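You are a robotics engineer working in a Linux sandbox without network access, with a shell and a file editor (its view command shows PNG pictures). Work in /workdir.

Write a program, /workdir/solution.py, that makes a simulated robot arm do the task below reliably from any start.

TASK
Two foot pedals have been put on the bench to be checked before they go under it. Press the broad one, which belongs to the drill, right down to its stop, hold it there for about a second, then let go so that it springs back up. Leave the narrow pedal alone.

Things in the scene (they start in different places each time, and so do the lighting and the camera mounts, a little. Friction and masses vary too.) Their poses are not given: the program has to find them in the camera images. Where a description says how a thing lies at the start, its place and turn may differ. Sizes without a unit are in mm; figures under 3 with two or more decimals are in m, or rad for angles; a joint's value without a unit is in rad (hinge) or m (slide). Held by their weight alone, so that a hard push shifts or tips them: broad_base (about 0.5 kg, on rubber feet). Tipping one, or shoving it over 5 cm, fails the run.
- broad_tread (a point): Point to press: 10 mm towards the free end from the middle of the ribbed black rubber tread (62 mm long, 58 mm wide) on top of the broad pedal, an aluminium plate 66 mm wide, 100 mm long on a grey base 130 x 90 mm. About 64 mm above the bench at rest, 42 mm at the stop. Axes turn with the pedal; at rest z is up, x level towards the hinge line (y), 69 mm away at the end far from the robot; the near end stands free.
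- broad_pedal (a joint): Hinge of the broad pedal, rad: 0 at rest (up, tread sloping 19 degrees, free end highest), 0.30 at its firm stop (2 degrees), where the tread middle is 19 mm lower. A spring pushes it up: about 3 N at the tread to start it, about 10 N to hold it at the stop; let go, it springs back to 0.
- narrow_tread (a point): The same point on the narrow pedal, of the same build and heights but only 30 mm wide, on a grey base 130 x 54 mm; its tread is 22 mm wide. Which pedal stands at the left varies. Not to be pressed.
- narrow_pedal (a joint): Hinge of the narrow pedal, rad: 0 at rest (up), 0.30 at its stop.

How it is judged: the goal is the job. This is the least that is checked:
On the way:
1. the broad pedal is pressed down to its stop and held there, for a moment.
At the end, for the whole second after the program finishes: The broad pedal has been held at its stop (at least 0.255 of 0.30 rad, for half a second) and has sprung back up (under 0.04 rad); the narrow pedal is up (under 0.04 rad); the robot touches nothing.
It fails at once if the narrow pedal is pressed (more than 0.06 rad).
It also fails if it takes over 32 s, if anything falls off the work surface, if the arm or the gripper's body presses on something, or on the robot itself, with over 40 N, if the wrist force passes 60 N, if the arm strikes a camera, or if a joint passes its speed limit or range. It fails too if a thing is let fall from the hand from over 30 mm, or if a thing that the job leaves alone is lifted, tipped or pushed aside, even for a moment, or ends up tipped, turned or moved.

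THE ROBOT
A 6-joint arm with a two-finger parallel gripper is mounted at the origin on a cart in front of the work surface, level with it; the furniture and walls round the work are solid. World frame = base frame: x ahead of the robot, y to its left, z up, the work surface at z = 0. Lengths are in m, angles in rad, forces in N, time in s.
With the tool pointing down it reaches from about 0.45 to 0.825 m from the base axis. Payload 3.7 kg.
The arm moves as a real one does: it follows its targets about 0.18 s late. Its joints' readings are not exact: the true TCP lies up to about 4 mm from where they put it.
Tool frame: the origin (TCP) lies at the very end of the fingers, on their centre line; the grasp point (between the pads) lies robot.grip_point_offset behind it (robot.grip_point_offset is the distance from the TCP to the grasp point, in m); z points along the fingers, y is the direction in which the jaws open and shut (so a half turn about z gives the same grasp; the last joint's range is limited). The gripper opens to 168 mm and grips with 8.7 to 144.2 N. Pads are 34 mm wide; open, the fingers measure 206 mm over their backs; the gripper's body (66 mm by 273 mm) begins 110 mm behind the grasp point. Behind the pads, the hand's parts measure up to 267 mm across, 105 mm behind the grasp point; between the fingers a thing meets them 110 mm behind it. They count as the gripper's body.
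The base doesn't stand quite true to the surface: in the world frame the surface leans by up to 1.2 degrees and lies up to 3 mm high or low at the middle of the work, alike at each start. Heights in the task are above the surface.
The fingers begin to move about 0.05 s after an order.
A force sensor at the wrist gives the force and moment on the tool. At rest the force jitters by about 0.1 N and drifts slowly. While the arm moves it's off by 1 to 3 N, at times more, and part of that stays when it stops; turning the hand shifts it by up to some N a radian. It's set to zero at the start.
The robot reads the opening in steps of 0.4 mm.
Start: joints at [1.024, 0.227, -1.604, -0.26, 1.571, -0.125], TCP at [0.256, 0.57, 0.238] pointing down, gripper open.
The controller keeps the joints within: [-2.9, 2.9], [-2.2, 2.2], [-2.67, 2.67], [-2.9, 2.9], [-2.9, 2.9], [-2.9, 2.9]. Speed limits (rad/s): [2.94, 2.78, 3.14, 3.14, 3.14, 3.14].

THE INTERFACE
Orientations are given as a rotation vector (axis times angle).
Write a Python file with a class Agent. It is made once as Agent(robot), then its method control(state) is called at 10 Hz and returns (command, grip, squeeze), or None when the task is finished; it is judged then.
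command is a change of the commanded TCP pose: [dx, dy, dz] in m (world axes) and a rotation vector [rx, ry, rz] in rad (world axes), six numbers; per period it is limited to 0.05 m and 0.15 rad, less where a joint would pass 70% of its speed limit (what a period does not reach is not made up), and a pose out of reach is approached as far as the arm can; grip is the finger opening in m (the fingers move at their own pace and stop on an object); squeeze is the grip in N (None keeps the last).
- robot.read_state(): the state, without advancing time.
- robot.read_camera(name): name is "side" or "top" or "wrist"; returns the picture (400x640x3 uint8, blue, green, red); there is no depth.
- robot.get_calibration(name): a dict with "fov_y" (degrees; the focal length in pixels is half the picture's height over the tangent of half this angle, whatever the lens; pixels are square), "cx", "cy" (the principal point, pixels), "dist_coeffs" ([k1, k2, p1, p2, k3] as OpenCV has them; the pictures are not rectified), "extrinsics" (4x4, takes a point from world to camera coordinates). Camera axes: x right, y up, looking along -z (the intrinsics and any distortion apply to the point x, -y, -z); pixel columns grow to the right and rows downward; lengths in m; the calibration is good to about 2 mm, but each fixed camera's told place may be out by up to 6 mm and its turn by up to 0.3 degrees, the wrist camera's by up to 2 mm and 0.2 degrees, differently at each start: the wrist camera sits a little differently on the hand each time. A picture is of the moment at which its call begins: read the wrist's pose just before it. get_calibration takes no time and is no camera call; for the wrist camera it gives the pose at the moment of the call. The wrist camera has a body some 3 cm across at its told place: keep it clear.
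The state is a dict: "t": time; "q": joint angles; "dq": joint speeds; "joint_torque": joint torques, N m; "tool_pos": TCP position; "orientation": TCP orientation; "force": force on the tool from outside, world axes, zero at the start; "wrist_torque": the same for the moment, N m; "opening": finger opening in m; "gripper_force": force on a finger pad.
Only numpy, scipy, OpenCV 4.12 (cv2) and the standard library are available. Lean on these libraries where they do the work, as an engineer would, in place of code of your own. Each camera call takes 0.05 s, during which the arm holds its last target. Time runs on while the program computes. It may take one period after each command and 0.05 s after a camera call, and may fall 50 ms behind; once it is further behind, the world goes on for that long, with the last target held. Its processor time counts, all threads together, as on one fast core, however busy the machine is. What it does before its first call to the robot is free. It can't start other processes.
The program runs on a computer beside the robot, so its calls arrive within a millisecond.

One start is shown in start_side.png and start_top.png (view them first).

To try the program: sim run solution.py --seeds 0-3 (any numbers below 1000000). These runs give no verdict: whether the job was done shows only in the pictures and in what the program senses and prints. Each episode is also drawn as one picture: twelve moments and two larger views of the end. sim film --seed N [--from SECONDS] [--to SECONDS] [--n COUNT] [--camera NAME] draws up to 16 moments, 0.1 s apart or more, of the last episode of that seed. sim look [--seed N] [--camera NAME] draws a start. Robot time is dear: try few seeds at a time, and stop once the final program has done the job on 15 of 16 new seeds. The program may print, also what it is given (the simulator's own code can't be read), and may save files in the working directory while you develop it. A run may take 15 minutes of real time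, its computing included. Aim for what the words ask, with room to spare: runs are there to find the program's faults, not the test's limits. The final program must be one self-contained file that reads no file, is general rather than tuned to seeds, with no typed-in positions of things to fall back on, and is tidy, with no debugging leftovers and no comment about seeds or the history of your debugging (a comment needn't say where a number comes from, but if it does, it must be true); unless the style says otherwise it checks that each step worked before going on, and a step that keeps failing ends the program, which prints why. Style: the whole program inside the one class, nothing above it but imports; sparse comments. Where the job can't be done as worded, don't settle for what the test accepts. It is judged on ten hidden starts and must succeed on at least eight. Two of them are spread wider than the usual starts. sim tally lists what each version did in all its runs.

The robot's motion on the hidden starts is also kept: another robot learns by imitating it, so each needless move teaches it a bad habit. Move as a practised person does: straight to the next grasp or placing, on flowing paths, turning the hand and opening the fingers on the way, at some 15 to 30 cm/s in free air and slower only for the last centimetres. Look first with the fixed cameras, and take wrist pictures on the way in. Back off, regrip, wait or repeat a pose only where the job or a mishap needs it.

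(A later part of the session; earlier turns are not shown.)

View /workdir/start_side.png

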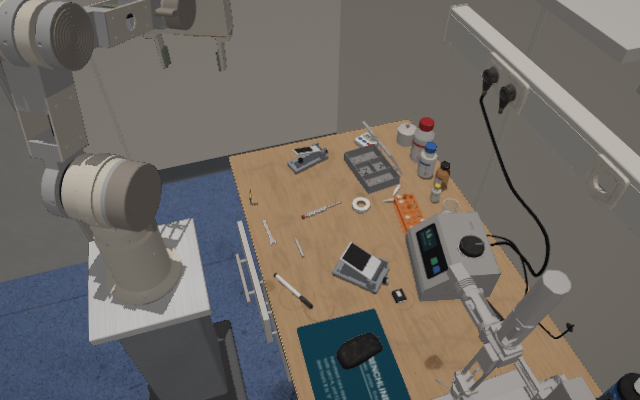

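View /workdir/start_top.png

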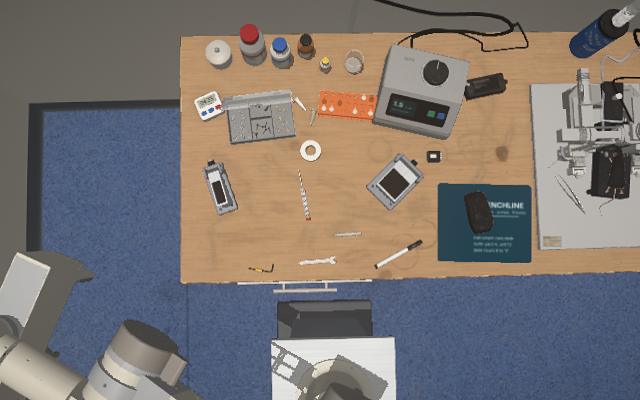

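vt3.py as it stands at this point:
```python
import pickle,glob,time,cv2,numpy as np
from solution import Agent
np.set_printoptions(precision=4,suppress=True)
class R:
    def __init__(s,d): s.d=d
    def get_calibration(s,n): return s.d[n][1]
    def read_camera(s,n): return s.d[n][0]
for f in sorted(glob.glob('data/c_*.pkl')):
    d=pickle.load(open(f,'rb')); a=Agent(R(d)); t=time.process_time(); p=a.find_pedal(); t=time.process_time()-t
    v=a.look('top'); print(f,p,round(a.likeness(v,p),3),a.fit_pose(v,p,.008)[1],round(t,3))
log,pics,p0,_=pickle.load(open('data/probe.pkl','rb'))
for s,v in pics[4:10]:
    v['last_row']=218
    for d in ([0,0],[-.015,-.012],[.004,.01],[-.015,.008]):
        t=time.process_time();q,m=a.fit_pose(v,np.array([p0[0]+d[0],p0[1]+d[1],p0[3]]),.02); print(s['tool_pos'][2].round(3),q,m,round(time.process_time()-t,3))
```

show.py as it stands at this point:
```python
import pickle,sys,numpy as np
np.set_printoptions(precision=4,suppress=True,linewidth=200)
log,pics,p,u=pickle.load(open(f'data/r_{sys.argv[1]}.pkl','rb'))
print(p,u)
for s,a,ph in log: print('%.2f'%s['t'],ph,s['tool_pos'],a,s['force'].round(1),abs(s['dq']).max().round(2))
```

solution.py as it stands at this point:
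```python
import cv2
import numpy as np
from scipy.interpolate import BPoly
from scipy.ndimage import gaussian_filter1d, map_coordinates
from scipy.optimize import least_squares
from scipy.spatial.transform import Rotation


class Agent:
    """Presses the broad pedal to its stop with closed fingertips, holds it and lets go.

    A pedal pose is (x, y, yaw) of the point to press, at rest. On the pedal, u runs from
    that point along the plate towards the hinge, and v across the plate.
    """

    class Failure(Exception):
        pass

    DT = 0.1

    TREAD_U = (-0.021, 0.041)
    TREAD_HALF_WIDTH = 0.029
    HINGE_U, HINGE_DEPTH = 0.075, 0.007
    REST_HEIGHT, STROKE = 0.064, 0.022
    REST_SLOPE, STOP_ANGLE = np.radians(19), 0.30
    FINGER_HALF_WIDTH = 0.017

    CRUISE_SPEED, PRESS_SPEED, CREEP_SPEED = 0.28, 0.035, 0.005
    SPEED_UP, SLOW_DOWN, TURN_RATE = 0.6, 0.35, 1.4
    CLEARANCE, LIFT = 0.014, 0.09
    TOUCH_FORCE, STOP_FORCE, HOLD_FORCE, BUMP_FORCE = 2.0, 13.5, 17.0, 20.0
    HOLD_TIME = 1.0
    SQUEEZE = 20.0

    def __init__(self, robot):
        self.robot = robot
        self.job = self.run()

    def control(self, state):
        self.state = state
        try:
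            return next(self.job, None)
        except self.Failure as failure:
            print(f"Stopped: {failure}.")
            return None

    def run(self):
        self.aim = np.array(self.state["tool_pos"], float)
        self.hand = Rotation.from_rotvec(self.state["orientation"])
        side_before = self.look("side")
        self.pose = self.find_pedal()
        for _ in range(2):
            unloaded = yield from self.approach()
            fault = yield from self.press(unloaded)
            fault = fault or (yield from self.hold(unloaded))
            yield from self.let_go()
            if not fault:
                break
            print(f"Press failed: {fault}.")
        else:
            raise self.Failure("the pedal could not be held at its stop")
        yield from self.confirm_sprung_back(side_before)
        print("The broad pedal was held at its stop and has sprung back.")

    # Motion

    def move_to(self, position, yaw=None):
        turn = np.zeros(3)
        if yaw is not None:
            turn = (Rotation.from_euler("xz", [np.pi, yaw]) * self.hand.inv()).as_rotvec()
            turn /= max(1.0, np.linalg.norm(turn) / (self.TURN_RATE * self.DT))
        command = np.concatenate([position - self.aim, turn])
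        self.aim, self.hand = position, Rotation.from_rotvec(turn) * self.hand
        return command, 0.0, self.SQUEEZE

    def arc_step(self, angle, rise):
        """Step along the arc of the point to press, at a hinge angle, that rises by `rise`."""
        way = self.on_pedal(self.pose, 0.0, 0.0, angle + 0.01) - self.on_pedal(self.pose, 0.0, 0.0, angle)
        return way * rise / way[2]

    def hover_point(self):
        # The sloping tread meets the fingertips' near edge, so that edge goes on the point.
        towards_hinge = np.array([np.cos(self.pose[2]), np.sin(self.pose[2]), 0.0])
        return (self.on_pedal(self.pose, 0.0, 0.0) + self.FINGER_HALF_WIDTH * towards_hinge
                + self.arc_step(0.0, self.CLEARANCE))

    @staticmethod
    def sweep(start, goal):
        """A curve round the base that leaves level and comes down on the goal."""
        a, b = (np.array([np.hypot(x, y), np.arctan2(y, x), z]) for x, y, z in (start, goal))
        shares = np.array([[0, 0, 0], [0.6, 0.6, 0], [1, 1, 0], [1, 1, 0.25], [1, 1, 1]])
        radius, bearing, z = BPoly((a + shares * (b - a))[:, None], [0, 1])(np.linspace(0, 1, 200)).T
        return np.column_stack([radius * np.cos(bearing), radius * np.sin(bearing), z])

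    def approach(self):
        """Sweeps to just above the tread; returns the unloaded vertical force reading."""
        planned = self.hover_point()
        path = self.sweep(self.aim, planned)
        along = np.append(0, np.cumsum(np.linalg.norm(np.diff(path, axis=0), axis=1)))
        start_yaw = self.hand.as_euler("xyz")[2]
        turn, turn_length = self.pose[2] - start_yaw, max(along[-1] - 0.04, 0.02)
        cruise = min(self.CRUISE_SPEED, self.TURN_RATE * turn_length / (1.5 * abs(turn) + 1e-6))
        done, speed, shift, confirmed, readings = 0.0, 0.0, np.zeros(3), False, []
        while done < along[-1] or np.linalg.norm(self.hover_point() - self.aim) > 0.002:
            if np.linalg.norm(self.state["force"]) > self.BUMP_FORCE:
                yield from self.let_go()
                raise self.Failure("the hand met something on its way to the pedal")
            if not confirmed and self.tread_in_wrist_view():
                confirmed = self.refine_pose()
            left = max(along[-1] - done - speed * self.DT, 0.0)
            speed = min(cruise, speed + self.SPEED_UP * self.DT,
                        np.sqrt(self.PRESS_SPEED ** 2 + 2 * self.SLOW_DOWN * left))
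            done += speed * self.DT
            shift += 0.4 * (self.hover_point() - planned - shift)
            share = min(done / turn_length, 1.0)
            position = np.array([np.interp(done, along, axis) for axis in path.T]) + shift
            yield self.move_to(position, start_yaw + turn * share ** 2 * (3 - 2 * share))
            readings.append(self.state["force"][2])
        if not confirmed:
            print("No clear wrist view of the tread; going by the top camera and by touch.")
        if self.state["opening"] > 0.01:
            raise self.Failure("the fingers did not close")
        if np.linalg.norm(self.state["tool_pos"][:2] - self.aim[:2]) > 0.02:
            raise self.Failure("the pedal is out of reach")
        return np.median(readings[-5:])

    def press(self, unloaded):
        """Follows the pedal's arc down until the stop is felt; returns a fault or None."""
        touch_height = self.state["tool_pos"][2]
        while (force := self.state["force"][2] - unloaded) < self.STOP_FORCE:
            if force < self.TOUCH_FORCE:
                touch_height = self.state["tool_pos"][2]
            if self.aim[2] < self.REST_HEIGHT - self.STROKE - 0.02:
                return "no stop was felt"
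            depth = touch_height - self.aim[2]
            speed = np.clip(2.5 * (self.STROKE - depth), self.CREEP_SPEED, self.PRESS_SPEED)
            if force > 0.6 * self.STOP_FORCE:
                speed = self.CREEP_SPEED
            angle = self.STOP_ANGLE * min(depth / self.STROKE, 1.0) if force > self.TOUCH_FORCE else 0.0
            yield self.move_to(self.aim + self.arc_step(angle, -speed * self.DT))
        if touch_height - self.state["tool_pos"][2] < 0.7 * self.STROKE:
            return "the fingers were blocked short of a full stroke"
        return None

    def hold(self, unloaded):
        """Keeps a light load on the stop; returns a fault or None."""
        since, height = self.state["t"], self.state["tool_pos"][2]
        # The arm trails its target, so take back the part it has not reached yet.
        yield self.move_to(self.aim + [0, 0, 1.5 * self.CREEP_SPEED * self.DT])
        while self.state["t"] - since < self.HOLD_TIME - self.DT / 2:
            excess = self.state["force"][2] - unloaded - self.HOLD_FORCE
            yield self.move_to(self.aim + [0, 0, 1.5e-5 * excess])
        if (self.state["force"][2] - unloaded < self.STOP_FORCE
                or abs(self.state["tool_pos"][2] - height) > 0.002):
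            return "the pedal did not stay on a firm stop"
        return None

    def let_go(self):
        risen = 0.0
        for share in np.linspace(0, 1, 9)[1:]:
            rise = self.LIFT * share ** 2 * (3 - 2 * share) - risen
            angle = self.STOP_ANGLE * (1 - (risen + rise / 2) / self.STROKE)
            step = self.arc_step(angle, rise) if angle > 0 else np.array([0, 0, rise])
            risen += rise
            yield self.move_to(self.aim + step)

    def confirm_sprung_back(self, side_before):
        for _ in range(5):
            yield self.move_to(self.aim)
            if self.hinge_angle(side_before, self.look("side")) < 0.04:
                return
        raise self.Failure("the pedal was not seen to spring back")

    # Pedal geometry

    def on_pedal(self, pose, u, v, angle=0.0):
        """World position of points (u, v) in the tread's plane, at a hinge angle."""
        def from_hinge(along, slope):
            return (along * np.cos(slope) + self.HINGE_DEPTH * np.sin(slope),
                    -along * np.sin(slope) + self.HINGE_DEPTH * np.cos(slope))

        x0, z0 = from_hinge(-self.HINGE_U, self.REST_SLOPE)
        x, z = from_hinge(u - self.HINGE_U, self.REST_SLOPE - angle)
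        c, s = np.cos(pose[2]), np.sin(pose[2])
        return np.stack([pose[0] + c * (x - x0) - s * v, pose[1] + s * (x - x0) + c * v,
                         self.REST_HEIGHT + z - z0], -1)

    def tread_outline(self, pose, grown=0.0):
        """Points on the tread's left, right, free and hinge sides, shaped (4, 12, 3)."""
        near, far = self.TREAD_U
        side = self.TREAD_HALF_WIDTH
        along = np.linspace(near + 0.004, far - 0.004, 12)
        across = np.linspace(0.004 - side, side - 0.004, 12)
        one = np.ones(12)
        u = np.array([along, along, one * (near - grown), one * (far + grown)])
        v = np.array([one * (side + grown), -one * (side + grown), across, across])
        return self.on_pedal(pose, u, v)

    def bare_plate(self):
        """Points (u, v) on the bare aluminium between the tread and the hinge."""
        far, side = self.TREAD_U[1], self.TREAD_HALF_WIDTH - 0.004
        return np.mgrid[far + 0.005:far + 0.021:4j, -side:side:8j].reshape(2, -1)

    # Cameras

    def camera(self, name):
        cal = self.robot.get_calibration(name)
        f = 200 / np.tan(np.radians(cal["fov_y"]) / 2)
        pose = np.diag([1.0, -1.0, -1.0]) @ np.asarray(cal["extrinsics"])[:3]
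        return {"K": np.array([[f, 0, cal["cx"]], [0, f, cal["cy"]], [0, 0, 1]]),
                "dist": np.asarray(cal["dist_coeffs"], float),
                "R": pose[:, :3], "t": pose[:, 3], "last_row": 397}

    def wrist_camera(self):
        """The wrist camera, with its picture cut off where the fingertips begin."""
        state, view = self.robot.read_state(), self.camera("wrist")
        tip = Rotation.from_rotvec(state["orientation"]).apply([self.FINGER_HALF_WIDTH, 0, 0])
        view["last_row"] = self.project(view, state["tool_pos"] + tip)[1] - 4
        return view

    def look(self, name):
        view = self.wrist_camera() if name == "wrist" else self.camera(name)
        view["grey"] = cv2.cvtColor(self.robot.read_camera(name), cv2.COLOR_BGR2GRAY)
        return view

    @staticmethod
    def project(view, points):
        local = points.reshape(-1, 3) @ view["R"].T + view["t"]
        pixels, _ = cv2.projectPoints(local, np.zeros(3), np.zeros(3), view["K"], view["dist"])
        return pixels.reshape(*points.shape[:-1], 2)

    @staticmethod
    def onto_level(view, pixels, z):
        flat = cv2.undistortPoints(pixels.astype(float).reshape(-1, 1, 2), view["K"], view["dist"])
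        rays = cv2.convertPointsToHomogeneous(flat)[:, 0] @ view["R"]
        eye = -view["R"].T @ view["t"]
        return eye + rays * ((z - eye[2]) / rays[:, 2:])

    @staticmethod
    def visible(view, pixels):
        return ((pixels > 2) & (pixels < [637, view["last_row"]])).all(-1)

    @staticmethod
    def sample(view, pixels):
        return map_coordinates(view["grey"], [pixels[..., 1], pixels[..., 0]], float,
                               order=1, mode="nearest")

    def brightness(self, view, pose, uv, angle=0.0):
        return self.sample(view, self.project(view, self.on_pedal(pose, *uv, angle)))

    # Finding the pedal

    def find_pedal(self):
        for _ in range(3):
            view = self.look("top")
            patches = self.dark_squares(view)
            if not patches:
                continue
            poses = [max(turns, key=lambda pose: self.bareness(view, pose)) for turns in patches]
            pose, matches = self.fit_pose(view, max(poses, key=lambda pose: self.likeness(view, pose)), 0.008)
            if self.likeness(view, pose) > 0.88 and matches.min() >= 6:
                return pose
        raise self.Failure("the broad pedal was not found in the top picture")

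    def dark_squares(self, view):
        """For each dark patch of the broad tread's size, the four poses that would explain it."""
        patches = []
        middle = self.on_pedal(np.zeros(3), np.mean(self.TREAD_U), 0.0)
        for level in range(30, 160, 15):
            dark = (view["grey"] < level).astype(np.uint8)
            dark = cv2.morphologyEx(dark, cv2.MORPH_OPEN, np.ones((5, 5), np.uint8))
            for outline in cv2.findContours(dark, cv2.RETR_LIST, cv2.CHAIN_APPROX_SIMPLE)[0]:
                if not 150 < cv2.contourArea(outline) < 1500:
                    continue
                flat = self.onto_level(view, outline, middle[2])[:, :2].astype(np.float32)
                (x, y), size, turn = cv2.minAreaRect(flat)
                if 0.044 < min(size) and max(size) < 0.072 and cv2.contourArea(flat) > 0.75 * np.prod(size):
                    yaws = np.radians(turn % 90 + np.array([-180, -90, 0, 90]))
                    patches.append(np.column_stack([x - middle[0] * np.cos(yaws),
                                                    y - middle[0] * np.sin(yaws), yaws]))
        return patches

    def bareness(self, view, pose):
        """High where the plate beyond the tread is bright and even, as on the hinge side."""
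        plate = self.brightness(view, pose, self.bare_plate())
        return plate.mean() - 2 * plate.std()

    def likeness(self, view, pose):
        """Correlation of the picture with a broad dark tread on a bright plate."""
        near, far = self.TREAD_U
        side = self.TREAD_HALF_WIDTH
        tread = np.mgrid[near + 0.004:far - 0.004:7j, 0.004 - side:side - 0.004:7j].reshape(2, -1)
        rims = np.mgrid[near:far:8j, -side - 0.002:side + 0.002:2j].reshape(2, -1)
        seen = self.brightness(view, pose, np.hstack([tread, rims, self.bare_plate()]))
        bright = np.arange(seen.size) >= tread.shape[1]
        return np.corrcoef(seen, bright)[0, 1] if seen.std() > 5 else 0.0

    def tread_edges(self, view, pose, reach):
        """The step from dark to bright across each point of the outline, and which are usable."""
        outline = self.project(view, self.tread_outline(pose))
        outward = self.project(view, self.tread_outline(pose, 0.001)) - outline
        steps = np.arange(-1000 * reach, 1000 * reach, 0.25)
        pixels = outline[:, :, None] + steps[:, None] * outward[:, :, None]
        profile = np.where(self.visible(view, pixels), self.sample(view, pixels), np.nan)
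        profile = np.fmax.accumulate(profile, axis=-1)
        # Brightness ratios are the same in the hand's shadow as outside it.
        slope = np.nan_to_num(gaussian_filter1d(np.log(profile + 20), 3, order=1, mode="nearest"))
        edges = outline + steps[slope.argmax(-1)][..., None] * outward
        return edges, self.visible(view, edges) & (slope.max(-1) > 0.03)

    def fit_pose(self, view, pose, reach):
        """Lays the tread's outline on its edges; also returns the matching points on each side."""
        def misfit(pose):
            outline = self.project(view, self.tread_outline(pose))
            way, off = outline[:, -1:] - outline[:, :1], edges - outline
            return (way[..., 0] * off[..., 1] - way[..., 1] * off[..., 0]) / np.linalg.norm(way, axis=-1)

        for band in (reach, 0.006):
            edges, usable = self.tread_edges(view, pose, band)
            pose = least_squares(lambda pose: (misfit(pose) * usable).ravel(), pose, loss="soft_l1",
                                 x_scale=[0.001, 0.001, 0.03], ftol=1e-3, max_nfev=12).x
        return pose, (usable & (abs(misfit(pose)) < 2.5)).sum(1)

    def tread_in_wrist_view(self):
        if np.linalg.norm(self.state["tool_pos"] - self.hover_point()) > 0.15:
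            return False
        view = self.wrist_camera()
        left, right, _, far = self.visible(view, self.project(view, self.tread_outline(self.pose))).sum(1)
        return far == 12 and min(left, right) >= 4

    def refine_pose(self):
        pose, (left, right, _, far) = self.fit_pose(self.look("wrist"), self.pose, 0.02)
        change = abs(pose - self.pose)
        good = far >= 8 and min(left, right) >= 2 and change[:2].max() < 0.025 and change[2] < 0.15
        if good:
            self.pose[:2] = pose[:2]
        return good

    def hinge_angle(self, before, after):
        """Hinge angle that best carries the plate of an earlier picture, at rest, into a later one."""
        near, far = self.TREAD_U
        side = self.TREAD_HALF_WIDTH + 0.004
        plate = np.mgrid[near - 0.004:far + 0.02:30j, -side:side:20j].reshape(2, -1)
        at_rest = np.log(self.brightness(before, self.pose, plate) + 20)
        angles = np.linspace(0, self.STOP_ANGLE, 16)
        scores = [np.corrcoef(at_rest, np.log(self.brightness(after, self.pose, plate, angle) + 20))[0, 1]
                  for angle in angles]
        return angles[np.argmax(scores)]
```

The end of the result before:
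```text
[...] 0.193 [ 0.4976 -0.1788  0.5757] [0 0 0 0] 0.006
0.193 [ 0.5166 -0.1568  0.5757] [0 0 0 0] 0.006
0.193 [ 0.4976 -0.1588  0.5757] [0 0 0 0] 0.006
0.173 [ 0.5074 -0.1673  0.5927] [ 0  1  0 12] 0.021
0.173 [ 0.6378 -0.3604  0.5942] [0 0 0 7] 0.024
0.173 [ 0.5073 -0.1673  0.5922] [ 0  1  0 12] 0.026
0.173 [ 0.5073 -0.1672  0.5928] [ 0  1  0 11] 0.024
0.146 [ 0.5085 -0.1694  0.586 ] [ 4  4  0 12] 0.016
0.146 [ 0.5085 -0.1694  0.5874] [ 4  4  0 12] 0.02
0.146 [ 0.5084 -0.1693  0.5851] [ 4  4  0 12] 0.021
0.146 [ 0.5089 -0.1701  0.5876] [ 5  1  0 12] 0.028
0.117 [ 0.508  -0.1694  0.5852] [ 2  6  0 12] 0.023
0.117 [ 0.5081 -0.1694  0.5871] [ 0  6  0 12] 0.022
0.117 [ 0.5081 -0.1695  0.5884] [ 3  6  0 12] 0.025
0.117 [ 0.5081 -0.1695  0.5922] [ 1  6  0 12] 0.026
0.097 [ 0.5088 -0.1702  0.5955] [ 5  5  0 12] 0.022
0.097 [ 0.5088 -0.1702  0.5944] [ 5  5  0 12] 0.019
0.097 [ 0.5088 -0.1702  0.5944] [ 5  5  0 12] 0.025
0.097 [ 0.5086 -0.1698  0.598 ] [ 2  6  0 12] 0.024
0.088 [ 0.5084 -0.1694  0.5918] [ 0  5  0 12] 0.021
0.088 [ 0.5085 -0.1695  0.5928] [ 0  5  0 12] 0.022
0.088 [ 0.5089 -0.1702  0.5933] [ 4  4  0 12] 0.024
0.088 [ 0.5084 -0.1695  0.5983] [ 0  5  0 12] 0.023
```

```bash
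cd /workdir; python3 - <<'E'
s=open('solution.py').read()
old=s[s.index("        def misfit(pose):"):s.index("    def tread_in_wrist_view")]
new='''        def misfit(fit):
            outline = self.project(view, self.tread_outline(fit[:3], fit[3]))
            way, off = outline[:, -1:] - outline[:, :1], edges - outline
            return (way[..., 0] * off[..., 1] - way[..., 1] * off[..., 0]) / np.linalg.norm(way, axis=-1)

        def residuals(fit):
            return np.append(misfit(fit)[usable], fit[3] / 0.002)

        # The outline may grow or shrink a little, for blur and an uncertain bench height.
        fit = np.append(pose, 0.0)
        for band in (reach, 0.006):
            edges, usable = self.tread_edges(view, fit[:3], band)
            fit = least_squares(residuals, fit, loss="soft_l1", x_scale=[0.001, 0.001, 0.03, 0.001],
                                bounds=([-np.inf] * 3 + [-0.003], [np.inf] * 3 + [0.003]),
                                ftol=1e-3, max_nfev=10).x
        return fit[:3], (usable & (abs(misfit(fit)) < 1.5)).sum(1)

'''
open('solution.py','w').write(s.replace(old,new))
E
python3 vt3.py
```

```text
data/c_265650.pkl [ 0.5169 -0.1455 -0.886 ] 0.992 [12 12 12 12] 0.098
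data/c_2f000c.pkl [ 0.4954  0.2764 -0.0484] 0.991 [12 12 12 12] 0.086
data/c_44e821.pkl [ 0.5029 -0.1269  0.2647] 0.989 [12 12 12 12] 0.083
data/c_687c77.pkl [ 0.5126 -0.1666  0.5765] 0.996 [12 12 12 12] 0.089
data/c_866185.pkl [ 0.4714 -0.0631  0.4535] 0.994 [12 12 12 12] 0.083
data/c_8f5f51.pkl [0.3922 0.2445 0.2116] 0.994 [12 12 12 12] 0.074
data/c_9c923a.pkl [ 0.4018 -0.1851  0.2934] 0.991 [12 12 12 12] 0.076
data/c_a4ab37.pkl [ 0.5247  0.1667 -0.3011] 0.99 [12 12 12 12] 0.065
data/c_a9019d.pkl [ 0.4619  0.2344 -0.7047] 0.98 [12 12 12 12] 0.086
data/c_cb71b9.pkl [ 0.4866 -0.0301  1.1367] 0.994 [12 12 12 12] 0.083
data/c_f75b68.pkl [ 0.4305  0.3109 -0.3134] 0.988 [12 12 12 12] 0.093
data/c_ffe2d6.pkl [ 0.551   0.2378 -0.5071] 0.997 [12 12 12 12] 0.147
0.193 [ 0.5126 -0.1668  0.5757] [0 0 0 0] 0.009
0.193 [ 0.4976 -0.1788  0.5757] [0 0 0 0] 0.009
0.193 [ 0.5166 -0.1568  0.5757] [0 0 0 0] 0.009
0.193 [ 0.4976 -0.1588  0.5757] [0 0 0 0] 0.009
0.173 [ 0.5074 -0.1673  0.5927] [ 0  1  0 12] 0.032
0.173 [ 0.6197 -0.3322  0.5985] [ 0  0  0 10] 0.039
0.173 [ 0.5101 -0.168   0.5951] [ 1  1  0 12] 0.028
0.173 [ 0.5357 -0.2087  0.6056] [0 0 0 9] 0.032
0.146 [ 0.5102 -0.1683  0.585 ] [ 5  5  0 12] 0.03
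0.146 [ 0.5102 -0.1683  0.5876] [ 5  5  0 12] 0.031
0.146 [ 0.5102 -0.1682  0.5852] [ 5  5  0 12] 0.031
0.146 [ 0.5102 -0.1684  0.5893] [ 5  4  0 12] 0.034
0.117 [ 0.5102 -0.169   0.5909] [ 6  6  0 12] 0.031
0.117 [ 0.5102 -0.1689  0.5894] [ 6  6  0 12] 0.03
0.117 [ 0.5102 -0.169   0.588 ] [ 6  6  0 12] 0.029
0.117 [ 0.5102 -0.1689  0.5881] [ 5  6  0 12] 0.033
0.097 [ 0.5105 -0.1692  0.5938] [ 5  5  0 12] 0.029
0.097 [ 0.5105 -0.1692  0.5933] [ 5  5  0 12] 0.03
0.097 [ 0.5105 -0.1691  0.5929] [ 5  6  0 12] 0.028
0.097 [ 0.5105 -0.1691  0.5914] [ 5  6  0 12] 0.033
0.088 [ 0.5106 -0.1691  0.5932] [ 5  5  0 12] 0.027
0.088 [ 0.5106 -0.169   0.5937] [ 5  5  0 12] 0.029
0.088 [ 0.5105 -0.169   0.5947] [ 5  5  0 12] 0.024
0.088 [ 0.5106 -0.169   0.5932] [ 4  5  0 12] 0.028
```

```bash
cd /workdir; cat solution.py dev_tail.py > dev.py; sim run dev.py --seeds 0-3 | tee out.txt; python3 show.py $(grep -m1 ' id ' out.txt | awk '{print $2}') | tail -62
```

```text
seed 0: ran (10.3 s)
  peaks (forces smoothed over 0.04 s; joint_speed as a share of its limit): {'wrist_N': 25.5, 'joint_speed': 0.19}
  printed:
    fit t=0.00 z=0.238 [ 0.5126 -0.1668  0.5856] d [-0.   0.2 -0.5] [12 12 12 12]
    fit t=3.50 z=0.166 [ 0.5126 -0.1666  0.5763] d [-2.4 -1.9  0.8] [ 3  3  0 12]
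    hinge 0.0
    The broad pedal was held at its stop and has sprung back.
    id 753ea2
seed 1: ran (9.42 s, 0.12 s of it while the program computed)
  peaks (forces smoothed over 0.04 s; joint_speed as a share of its limit): {'wrist_N': 25.56, 'joint_speed': 0.22}
  printed:
    fit t=0.00 z=0.238 [ 0.4865 -0.0303  1.1324] d [0.  0.2 0.2] [12 12 12 12]
    fit t=2.95 z=0.164 [ 0.4865 -0.0301  1.1363] d [ 2.9 -6.1 -0. ] [ 3  3  0 12]
    hinge 0.0
    The broad pedal was held at its stop and has sprung back.
    id 244990
seed 2: ran (8.05 s, 0.05 s of it while the program computed)
  peaks (forces smoothed over 0.04 s; joint_speed as a share of its limit): {'wrist_N': 21.1, 'joint_speed': 0.29}
  printed:
    fit t=0.00 z=0.238 [ 0.4302  0.311  -0.3027] d [ 0.3 -0.  -0.6] [12 12 12 12]
    fit t=1.65 z=0.211 [ 0.4305  0.3109 -0.3135] d [-7.8 -6.3  0.4] [12  9  0 12]
    hinge 0.02
    The broad pedal was held at its stop and has sprung back.
    id 92b978
seed 3: ran (10.02 s, 0.12 s of it while the program computed)
  peaks (forces smoothed over 0.04 s; joint_speed as a share of its limit): {'wrist_N': 29.05, 'joint_speed': 0.23}
  printed:
    fit t=0.00 z=0.238 [ 0.4017 -0.1857  0.306 ] d [ 0.2  0.7 -0.6] [12 12 12 12]
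    fit t=3.73 z=0.155 [ 0.4019 -0.1851  0.2953] d [0.5 4.3 0.1] [ 4  4  0 12]
    hinge 0.0
    The broad pedal was held at its stop and has sprung back.
    id 09809c
seed 0 drawn, picture: /workdir/pics/film_17_0.png
seed 1 drawn, picture: /workdir/pics/film_17_1.png
seed 2 drawn, picture: /workdir/pics/film_17_2.png
seed 3 drawn, picture: /workdir/pics/film_17_3.png
4 run
2.80  [0.5701 0.0295 0.2261] [ 0.5624 -0.043   0.2156] [ 2.4 -0.4 -1.6] 0.49
2.90  [0.5685 0.0017 0.2231] [ 0.5573 -0.0698  0.2093] [ 1.9 -1.2  0.6] 0.49
3.00  [ 0.5655 -0.0258  0.2191] [ 0.5511 -0.0957  0.2006] [ 0.4 -2.5  0.8] 0.49
3.10  [ 0.5614 -0.053   0.2139] [ 0.5442 -0.1195  0.1877] [2.4 0.9 1. ] 0.49
3.20  [ 0.5561 -0.0795  0.2073] [ 0.5382 -0.1374  0.1702] [ 0.6 -1.4  0.4] 0.48
3.30  [ 0.5502 -0.1045  0.1977] [ 0.5346 -0.1473  0.1506] [ 1.2 -1.9  0.5] 0.44
3.40  [ 0.5441 -0.1258  0.1836] [ 0.533  -0.1516  0.132 ] [-0.2 -2.7  1.6] 0.54
3.50  [ 0.539  -0.1408  0.1658] [ 0.5314 -0.154   0.1161] [ 1.5 -1.5 -0.8] 0.6
3.65  [ 0.5335 -0.151   0.1394] [ 0.5306 -0.155   0.1032] [-0.2 -0.9 -2.2] 0.44
3.75  [ 0.5328 -0.1541  0.1271] [ 0.5302 -0.1554  0.0933] [ 1.  -0.6 -0.2] 0.47
3.85  [ 0.5318 -0.1558  0.1141] [ 0.53   -0.1556  0.0862] [ 1.6 -1.   0.1] 0.42
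3.95  [ 0.5306 -0.1565  0.102 ] [ 0.5299 -0.1557  0.0817] [ 1.  -0.2 -1.2] 0.35
4.05  [ 0.53   -0.1568  0.0927] [ 0.5298 -0.1558  0.0782] [ 1.1 -0.5 -0.8] 0.26
4.15  [ 0.5298 -0.1568  0.0863] [ 0.5297 -0.1558  0.078 ] [ 1.2 -0.6 -0.7] 0.19
4.25 press [ 0.5298 -0.1568  0.0819] [ 0.5284 -0.1567  0.0745] [ 1.5 -1.  -0.1] 0.11
4.35 press [ 0.5297 -0.1567  0.0794] [ 0.5271 -0.1575  0.071 ] [ 0.9 -0.8 -1. ] 0.09
4.45 press [ 0.5297 -0.1566  0.0776] [ 0.5258 -0.1584  0.0675] [ 1.6 -0.2 -0.2] 0.11
4.55 press [ 0.5286 -0.1567  0.0743] [ 0.5245 -0.1592  0.064 ] [ 1.6  0.3 -0.2] 0.12
4.65 press [ 0.527  -0.1574  0.0703] [ 0.5232 -0.1601  0.0605] [ 1.3 -0.5 -0.5] 0.13
4.75 press [ 0.5255 -0.1584  0.0665] [ 0.5219 -0.1609  0.057 ] [ 0.9 -1.2  0.1] 0.13
4.85 press [ 0.5242 -0.1593  0.0629] [ 0.5206 -0.1618  0.0535] [ 1.2 -1.1 -0.4] 0.13
4.95 press [ 0.5229 -0.1602  0.0594] [ 0.5193 -0.1626  0.05  ] [ 1.3 -0.3 -0.3] 0.13
5.05 press [ 0.5216 -0.1611  0.056 ] [ 0.5185 -0.1631  0.0469] [ 1.5 -0.1  2.5] 0.14
5.15 press [ 0.5206 -0.1618  0.0527] [ 0.518  -0.1635  0.0445] [-0.1  0.6  2.7] 0.13
5.25 press [ 0.5197 -0.1624  0.0495] [ 0.5177 -0.1637  0.0427] [1.6 0.3 4.2] 0.11
5.35 press [ 0.5189 -0.1628  0.0466] [ 0.5174 -0.1638  0.0414] [2.2 2.  5.1] 0.09
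5.45 press [ 0.5185 -0.1631  0.0445] [ 0.5173 -0.1639  0.0404] [2.1 1.8 5.6] 0.07
5.55 press [ 0.5182 -0.1633  0.0429] [ 0.5172 -0.164   0.0397] [1.9 2.4 6.4] 0.05
5.65 press [ 0.518  -0.1634  0.0416] [ 0.5171 -0.164   0.0391] [1.  2.6 6.6] 0.04
5.75 press [ 0.5178 -0.1635  0.0407] [ 0.5171 -0.1641  0.0386] [1.4 2.3 6.9] 0.03
5.85 press [ 0.5177 -0.1635  0.04  ] [ 0.517  -0.1641  0.0381] [0.9 2.8 6.9] 0.02
5.95 press [ 0.5177 -0.1636  0.0394] [ 0.517  -0.1641  0.0376] [1.  2.7 7.2] 0.02
6.05 press [ 0.5176 -0.1636  0.0389] [ 0.5169 -0.1642  0.0371] [0.3 2.9 7.5] 0.02
6.15 press [ 0.5175 -0.1637  0.0384] [ 0.5169 -0.1642  0.0366] [0.3 3.1 7.5] 0.02
6.25 press [ 0.5175 -0.1637  0.0379] [ 0.5168 -0.1642  0.0361] [-0.1  2.9  7.7] 0.02
6.35 press [ 0.5174 -0.1637  0.0374] [ 0.5168 -0.1643  0.0356] [-0.1  3.2  8.2] 0.02
6.45 press [ 0.5174 -0.1638  0.0369] [ 0.5167 -0.1643  0.0351] [-0.3  3.2  8.2] 0.02
6.55 press [ 0.5173 -0.1638  0.0364] [ 0.5167 -0.1643  0.0346] [-0.8  2.9  8.4] 0.02
6.65 press [ 0.5173 -0.1638  0.0359] [ 0.5166 -0.1644  0.0341] [-0.6  3.2  8.6] 0.02
6.75 press [ 0.5172 -0.1639  0.0354] [ 0.5166 -0.1644  0.0336] [-0.7  3.5  9. ] 0.02
6.85 press [ 0.5172 -0.1639  0.0349] [ 0.5165 -0.1644  0.0331] [-0.6  3.8  9.1] 0.02
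6.95 press [ 0.5171 -0.1639  0.0345] [ 0.5164 -0.1645  0.0326] [-1.3  3.9  9.6] 0.02
7.05 hold [ 0.5172 -0.1639  0.0341] [ 0.5164 -0.1645  0.0334] [-4.7  5.4 15.7] 0.02
7.15 hold [ 0.5172 -0.164   0.0338] [ 0.5164 -0.1645  0.0335] [-8.6  7.2 22.2] 0.01
7.25 hold [ 0.5172 -0.164   0.0338] [ 0.5164 -0.1645  0.0335] [-8.7  7.3 22.3] 0.0
7.35 hold [ 0.5172 -0.164   0.0338] [ 0.5164 -0.1645  0.0336] [-8.5  7.6 22.6] 0.0
7.45 hold [ 0.5173 -0.164   0.0338] [ 0.5164 -0.1645  0.0337] [-8.6  7.4 21.7] 0.0
7.55 hold [ 0.5172 -0.164   0.0339] [ 0.5164 -0.1645  0.0338] [-7.5  7.1 20.1] 0.0
7.65 hold [ 0.5172 -0.164   0.034 ] [ 0.5164 -0.1645  0.0338] [-6.2  6.7 18.6] 0.0
7.75 hold [ 0.5172 -0.164   0.034 ] [ 0.5164 -0.1645  0.0338] [-5.4  6.5 17.4] 0.0
7.85 hold [ 0.5172 -0.164   0.034 ] [ 0.5164 -0.1645  0.0338] [-4.8  6.1 16.7] 0.0
7.95 hold [ 0.5172 -0.1639  0.034 ] [ 0.5164 -0.1645  0.0338] [-4.3  6.1 16.4] 0.0
8.05 up [ 0.5172 -0.1639  0.034 ] [ 0.5169 -0.1641  0.0377] [-4.1  6.2 16.1] 0.0
8.15 up [ 0.5171 -0.1639  0.0341] [ 0.519  -0.1628  0.0479] [ 0.   3.9 13.8] 0.03
8.25 up [ 0.5169 -0.1637  0.0356] [ 0.5243 -0.1594  0.0623] [ 7.  -0.2  7.1] 0.17
8.35 up [ 0.5173 -0.1632  0.0411] [ 0.5243 -0.1594  0.0788] [ 2.9 -2.9  4.9] 0.35
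8.45 up [ 0.5197 -0.1617  0.0517] [ 0.5243 -0.1594  0.0954] [ 2.6 -1.6  1.7] 0.48
8.55 up [ 0.5215 -0.16    0.0656] [ 0.5243 -0.1594  0.1098] [ 1.4 -0.5 -1.4] 0.54
8.65 up [ 0.5226 -0.1596  0.0818] [ 0.5243 -0.1594  0.12  ] [ 1.  -2.5 -1.3] 0.53
8.75 up [ 0.5235 -0.1599  0.0979] [ 0.5243 -0.1594  0.1238] [ 2.4 -0.1  0.7] 0.47
8.85 up [ 0.524  -0.1601  0.111 ] [ 0.5243 -0.1594  0.1238] [ 0.3 -0.1  0.2] 0.34
8.95 up [ 0.5242 -0.1601  0.1191] [ 0.5243 -0.1594  0.1238] [-0.4 -1.4  0.8] 0.18
```

View /workdir/pics/film_17_3.png

```bash
cd /workdir; for i in 244990 92b978 09809c; do python3 show.py $i | grep -E "press|hold|^\[" ; done; sim film --seed 3 --from 4.5 --to 10 --n 8 --camera wrist
```

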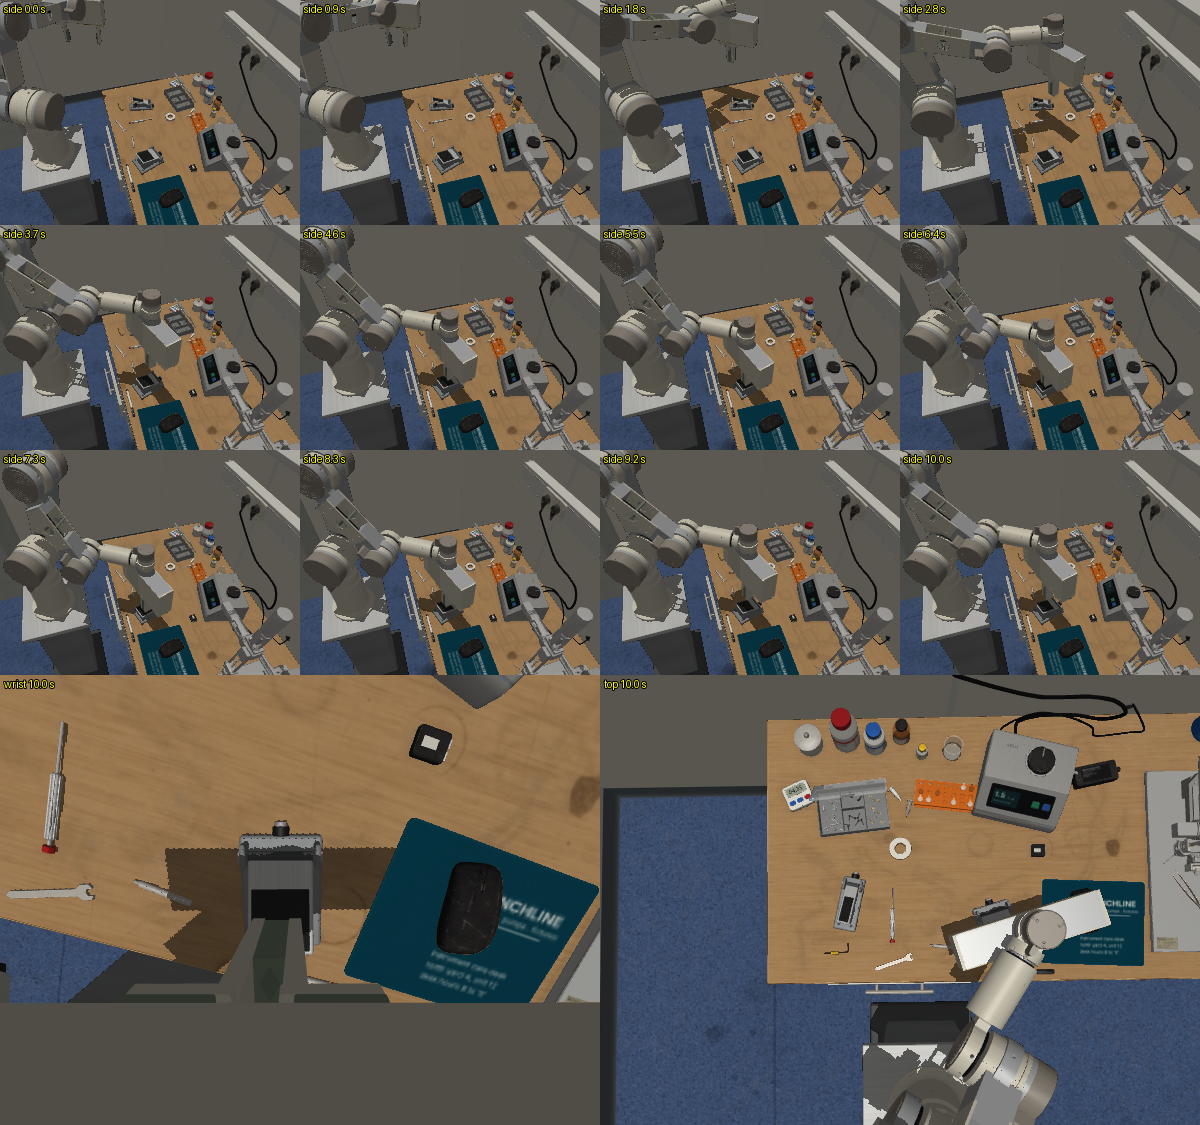

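```text
[ 0.4894 -0.0362  1.1363] -0.7188552355227378
3.67 press [ 0.4989 -0.0154  0.0854] [ 0.4984 -0.0162  0.0745] [-0.3  0.4 -1. ] 0.2
3.77 press [ 0.4993 -0.0155  0.0815] [ 0.4977 -0.0176  0.071 ] [ 0.3  0.9 -0.4] 0.16
3.88 press [ 0.4992 -0.0158  0.078 ] [ 0.4971 -0.0191  0.0675] [-0.1  0.8 -0.3] 0.15
3.98 press [ 0.4986 -0.0168  0.0743] [ 0.4964 -0.0205  0.064 ] [-0.6  0.5 -0.7] 0.15
4.08 press [ 0.4979 -0.0181  0.0705] [ 0.4958 -0.0219  0.0605] [ 0.1  0.9 -0.3] 0.15
4.17 press [ 0.4971 -0.0195  0.0667] [ 0.4951 -0.0233  0.057 ] [0.2 0.3 0.2] 0.15
4.28 press [ 0.4964 -0.0209  0.0631] [ 0.4945 -0.0247  0.0535] [0.6 0.4 0.1] 0.15
4.38 press [ 0.4957 -0.0223  0.0595] [ 0.4938 -0.0261  0.05  ] [0.2 0.3 0.5] 0.15
4.47 press [ 0.4952 -0.0236  0.0561] [ 0.4934 -0.027   0.0469] [-0.8  1.1  3.3] 0.15
4.58 press [ 0.4946 -0.0247  0.0527] [ 0.4932 -0.0275  0.0445] [0.2 2.4 4.2] 0.14
4.67 press [ 0.4942 -0.0257  0.0494] [ 0.493  -0.0279  0.0428] [0.2 2.9 4.2] 0.13
4.78 press [ 0.4938 -0.0264  0.0466] [ 0.4929 -0.0281  0.0415] [0.8 4.3 5.5] 0.1
4.88 press [ 0.4936 -0.0268  0.0445] [ 0.4928 -0.0283  0.0405] [1.  4.5 6.2] 0.08
4.97 press [ 0.4935 -0.0272  0.0429] [ 0.4928 -0.0284  0.0397] [0.1 4.3 6.6] 0.06
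5.08 press [ 0.4934 -0.0274  0.0417] [ 0.4927 -0.0284  0.0392] [-0.3  5.2  6.8] 0.05
5.17 press [ 0.4933 -0.0275  0.0408] [ 0.4927 -0.0285  0.0387] [-0.4  5.2  7.6] 0.03
5.28 press [ 0.4933 -0.0276  0.0401] [ 0.4927 -0.0286  0.0382] [-0.4  5.5  7.7] 0.03
5.38 press [ 0.4933 -0.0277  0.0395] [ 0.4926 -0.0286  0.0377] [-1.1  5.4  7.6] 0.02
5.47 press [ 0.4933 -0.0277  0.039 ] [ 0.4926 -0.0287  0.0372] [-1.4  5.3  8.1] 0.02
5.58 press [ 0.4932 -0.0278  0.0385] [ 0.4926 -0.0287  0.0367] [-1.2  5.3  8.3] 0.02
5.67 press [ 0.4932 -0.0278  0.038 ] [ 0.4926 -0.0288  0.0362] [-1.6  5.6  8.5] 0.02
5.78 press [ 0.4932 -0.0279  0.0375] [ 0.4925 -0.0289  0.0357] [-1.9  5.6  8.8] 0.02
5.88 press [ 0.4932 -0.028   0.0371] [ 0.4925 -0.0289  0.0352] [-2.   4.9  8.9] 0.02
5.97 press [ 0.4932 -0.028   0.0366] [ 0.4925 -0.029   0.0347] [-2.5  5.3  9.1] 0.02
6.08 press [ 0.4932 -0.0281  0.0361] [ 0.4925 -0.029   0.0342] [-2.   5.2  9.8] 0.02
6.17 hold [ 0.4933 -0.0281  0.0357] [ 0.4925 -0.029   0.0349] [-7.2  6.7 17.5] 0.02
6.28 hold [ 0.4934 -0.0282  0.0355] [ 0.4925 -0.029   0.035 ] [-10.    5.8  23.4] 0.01
6.38 hold [ 0.4935 -0.0283  0.0355] [ 0.4925 -0.029   0.0351] [-9.7  6.9 23.1] 0.0
6.47 hold [ 0.4935 -0.0283  0.0355] [ 0.4925 -0.029   0.0352] [-9.5  6.9 22.8] 0.0
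6.58 hold [ 0.4934 -0.0283  0.0356] [ 0.4925 -0.029   0.0353] [-8.8  6.9 20.9] 0.0
6.67 hold [ 0.4934 -0.0282  0.0357] [ 0.4925 -0.029   0.0353] [-6.8  6.5 18.6] 0.0
6.78 hold [ 0.4934 -0.0282  0.0357] [ 0.4925 -0.029   0.0354] [-5.5  6.4 17.3] 0.0
6.88 hold [ 0.4934 -0.0282  0.0357] [ 0.4925 -0.029   0.0354] [-4.7  6.5 16.3] 0.0
6.97 hold [ 0.4934 -0.0282  0.0358] [ 0.4925 -0.029   0.0354] [-4.4  6.3 15.9] 0.0
7.08 hold [ 0.4934 -0.0282  0.0358] [ 0.4925 -0.029   0.0354] [-4.1  6.3 15.9] 0.0
[ 0.4227  0.3047 -0.3135] -0.551443315774086
2.60 press [0.446  0.2969 0.0829] [0.4434 0.2981 0.0745] [-0.4 -0.7 -0. ] 0.14
2.70 press [0.4457 0.2971 0.08  ] [0.4419 0.2985 0.071 ] [-0.7 -1.   0.3] 0.1
2.80 press [0.4451 0.2978 0.0777] [0.4404 0.299  0.0675] [-0.7 -0.4 -0.1] 0.12
2.90 press [0.4435 0.2984 0.0742] [0.4389 0.2995 0.064 ] [-1.2  0.2 -0.4] 0.13
3.00 press [0.4416 0.2989 0.0703] [0.4374 0.3    0.0605] [-0.4 -0.8  0.3] 0.13
3.10 press [0.44   0.2994 0.0665] [0.4359 0.3005 0.057 ] [-0.4 -0.4 -0.3] 0.14
3.20 press [0.4385 0.2999 0.063 ] [0.4345 0.3009 0.0535] [-0.9 -0.8  0.3] 0.14
3.30 press [0.4374 0.3004 0.0598] [0.4336 0.3012 0.0504] [-0.4 -2.3  3.8] 0.14
3.40 press [0.4361 0.3008 0.0564] [0.433  0.3014 0.048 ] [ 1.2 -1.7  4. ] 0.13
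3.50 press [0.4351 0.3011 0.0532] [0.4326 0.3015 0.0463] [ 2.4 -2.   4.9] 0.12
3.60 press [0.4344 0.3013 0.0504] [0.4324 0.3016 0.0449] [ 3.9 -1.6  5.8] 0.09
3.70 press [0.4339 0.3015 0.0483] [0.4322 0.3017 0.0439] [ 4.1 -2.   6.1] 0.07
3.80 press [0.4337 0.3016 0.0468] [0.4321 0.3017 0.0432] [ 3.8 -1.5  7.3] 0.05
3.90 press [0.4335 0.3017 0.0456] [0.432  0.3017 0.0426] [ 3.5 -1.8  7.4] 0.04
4.00 press [0.4333 0.3018 0.0447] [0.432  0.3018 0.0421] [ 3.7 -1.8  7.6] 0.03
4.10 press [0.4333 0.3018 0.044 ] [0.4319 0.3018 0.0416] [ 3.6 -2.6  7.8] 0.02
4.20 press [0.4332 0.3019 0.0434] [0.4318 0.3018 0.0411] [ 2.8 -2.4  8.4] 0.02
4.30 press [0.4331 0.3019 0.0429] [0.4318 0.3018 0.0406] [ 3.3 -2.6  8.4] 0.02
4.40 press [0.4331 0.3019 0.0425] [0.4317 0.3018 0.0401] [ 3.3 -2.4  8.6] 0.02
4.50 press [0.433 0.302 0.042] [0.4317 0.3019 0.0396] [ 2.9 -1.8  9.1] 0.02
4.60 press [0.433  0.302  0.0415] [0.4316 0.3019 0.0391] [ 3.  -2.3  9.4] 0.02
4.70 press [0.4329 0.302  0.041 ] [0.4316 0.3019 0.0386] [ 2.7 -2.8  9.6] 0.02
4.80 hold [0.433  0.3021 0.0406] [0.4316 0.3019 0.0394] [ 0.5 -4.  13.9] 0.02
4.90 hold [0.433  0.3021 0.0403] [0.4316 0.3019 0.0394] [-2.9 -6.2 20. ] 0.01
5.00 hold [0.433  0.3022 0.0403] [0.4316 0.3019 0.0395] [-2.8 -6.2 20.3] 0.0
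5.10 hold [0.433  0.3022 0.0403] [0.4316 0.3019 0.0396] [-2.7 -6.4 20.4] 0.0
5.20 hold [0.433  0.3021 0.0403] [0.4316 0.3019 0.0396] [-2.8 -6.1 20. ] 0.0
5.30 hold [0.433  0.3022 0.0404] [0.4316 0.3019 0.0396] [-2.7 -6.2 18.9] 0.0
5.40 hold [0.433  0.3021 0.0404] [0.4316 0.3019 0.0397] [-2.1 -5.8 18.2] 0.0
5.50 hold [0.433  0.3021 0.0404] [0.4316 0.3019 0.0397] [-1.6 -5.7 17.4] 0.0
5.60 hold [0.433  0.3021 0.0405] [0.4316 0.3019 0.0397] [-1.1 -5.4 17. ] 0.0
5.70 hold [0.433  0.3021 0.0405] [0.4316 0.3019 0.0397] [-0.8 -5.3 16.9] 0.0
[ 0.4023 -0.1807  0.2953] -0.4916031300244894
4.38 press [ 0.4241 -0.176   0.0834] [ 0.4231 -0.1746  0.0745] [ 0.1 -1.1 -0.5] 0.18
4.47 press [ 0.4244 -0.1753  0.0804] [ 0.4216 -0.1751  0.071 ] [ 0.1 -0.1  0. ] 0.14
4.58 press [ 0.4242 -0.175   0.0778] [ 0.4201 -0.1755  0.0675] [ 0.  -0.4  0.1] 0.15
4.67 press [ 0.4231 -0.1747  0.0742] [ 0.4186 -0.176   0.064 ] [ 0.1 -0.2 -0.3] 0.16
4.78 press [ 0.4215 -0.1749  0.0703] [ 0.4171 -0.1764  0.0605] [-0.3 -0.5 -0.8] 0.17
4.88 press [ 0.4198 -0.1755  0.0666] [ 0.4156 -0.1769  0.057 ] [ 0.3  0.3 -0.9] 0.17
4.97 press [ 0.4182 -0.176   0.063 ] [ 0.4141 -0.1774  0.0535] [-0.5 -0.3 -0.7] 0.17
5.08 press [ 0.4167 -0.1765  0.0595] [ 0.4126 -0.1778  0.05  ] [ 1.4 -1.2 -0.3] 0.17
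5.17 press [ 0.4152 -0.177   0.056 ] [ 0.4111 -0.1783  0.0465] [ 0.2 -0.9 -0.8] 0.18
5.28 press [ 0.4141 -0.1774  0.0527] [ 0.4102 -0.1785  0.0434] [0.3 0.9 2.6] 0.18
5.38 press [ 0.4128 -0.1777  0.0493] [ 0.4097 -0.1787  0.041 ] [2.  1.  3.5] 0.17
5.47 press [ 0.4118 -0.1779  0.046 ] [ 0.4093 -0.1788  0.0393] [3.2 1.8 3.8] 0.15
5.58 press [ 0.411  -0.1781  0.0432] [ 0.409  -0.1789  0.0379] [4.4 1.7 5. ] 0.12
5.67 press [ 0.4105 -0.1783  0.0411] [ 0.4089 -0.1789  0.0369] [4.4 1.8 6. ] 0.1
5.78 press [ 0.4101 -0.1784  0.0395] [ 0.4088 -0.179   0.0362] [4.6 2.2 6.3] 0.08
5.88 press [ 0.41   -0.1785  0.0382] [ 0.4087 -0.179   0.0356] [3.8 3.1 6.4] 0.06
5.97 press [ 0.4098 -0.1785  0.0373] [ 0.4086 -0.179   0.0351] [4.  3.1 6.8] 0.04
6.08 press [ 0.4097 -0.1785  0.0366] [ 0.4085 -0.179   0.0346] [3.5 3.3 7.5] 0.03
6.17 press [ 0.4097 -0.1785  0.0361] [ 0.4085 -0.1791  0.0341] [3.2 3.5 7.9] 0.03
6.28 press [ 0.4096 -0.1786  0.0356] [ 0.4084 -0.1791  0.0336] [3.1 3.6 7.9] 0.03
6.38 press [ 0.4096 -0.1786  0.0351] [ 0.4084 -0.1791  0.0331] [2.9 4.  7.9] 0.03
6.47 press [ 0.4095 -0.1786  0.0346] [ 0.4083 -0.1791  0.0326] [2.7 3.6 8.6] 0.02
6.58 press [ 0.4095 -0.1786  0.0341] [ 0.4082 -0.1791  0.0321] [2.7 4.2 9. ] 0.02
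6.67 press [ 0.4095 -0.1786  0.0336] [ 0.4082 -0.1792  0.0316] [2.6 4.5 9.9] 0.02
6.78 hold [ 0.4096 -0.1786  0.0333] [ 0.4082 -0.1792  0.0324] [-1.6  7.4 18.9] 0.03
6.88 hold [ 0.4096 -0.1787  0.033 ] [ 0.4082 -0.1792  0.0325] [-5.6  9.3 26.2] 0.01
6.97 hold [ 0.4096 -0.1787  0.033 ] [ 0.4082 -0.1792  0.0327] [-5.8  9.6 26.7] 0.0
7.08 hold [ 0.4096 -0.1787  0.0331] [ 0.4082 -0.1792  0.0328] [-5.6  9.2 24.6] 0.01
7.17 hold [ 0.4096 -0.1787  0.0332] [ 0.4082 -0.1792  0.0329] [-3.2  7.9 21. ] 0.01
7.28 hold [ 0.4096 -0.1786  0.0333] [ 0.4082 -0.1792  0.0329] [-1.3  6.8 18.3] 0.0
7.38 hold [ 0.4095 -0.1786  0.0333] [ 0.4082 -0.1792  0.0329] [-0.3  5.9 16.9] 0.0
7.47 hold [ 0.4095 -0.1786  0.0334] [ 0.4082 -0.1792  0.0329] [ 0.6  5.5 15.6] 0.0
7.58 hold [ 0.4095 -0.1786  0.0334] [ 0.4082 -0.1792  0.0329] [ 0.8  5.3 15.3] 0.0
7.67 hold [ 0.4095 -0.1786  0.0334] [ 0.4082 -0.1792  0.0329] [ 0.9  5.5 15.5] 0.0
picture: /workdir/pics/part_0_3.png
```

View /workdir/pics/part_0_3.png

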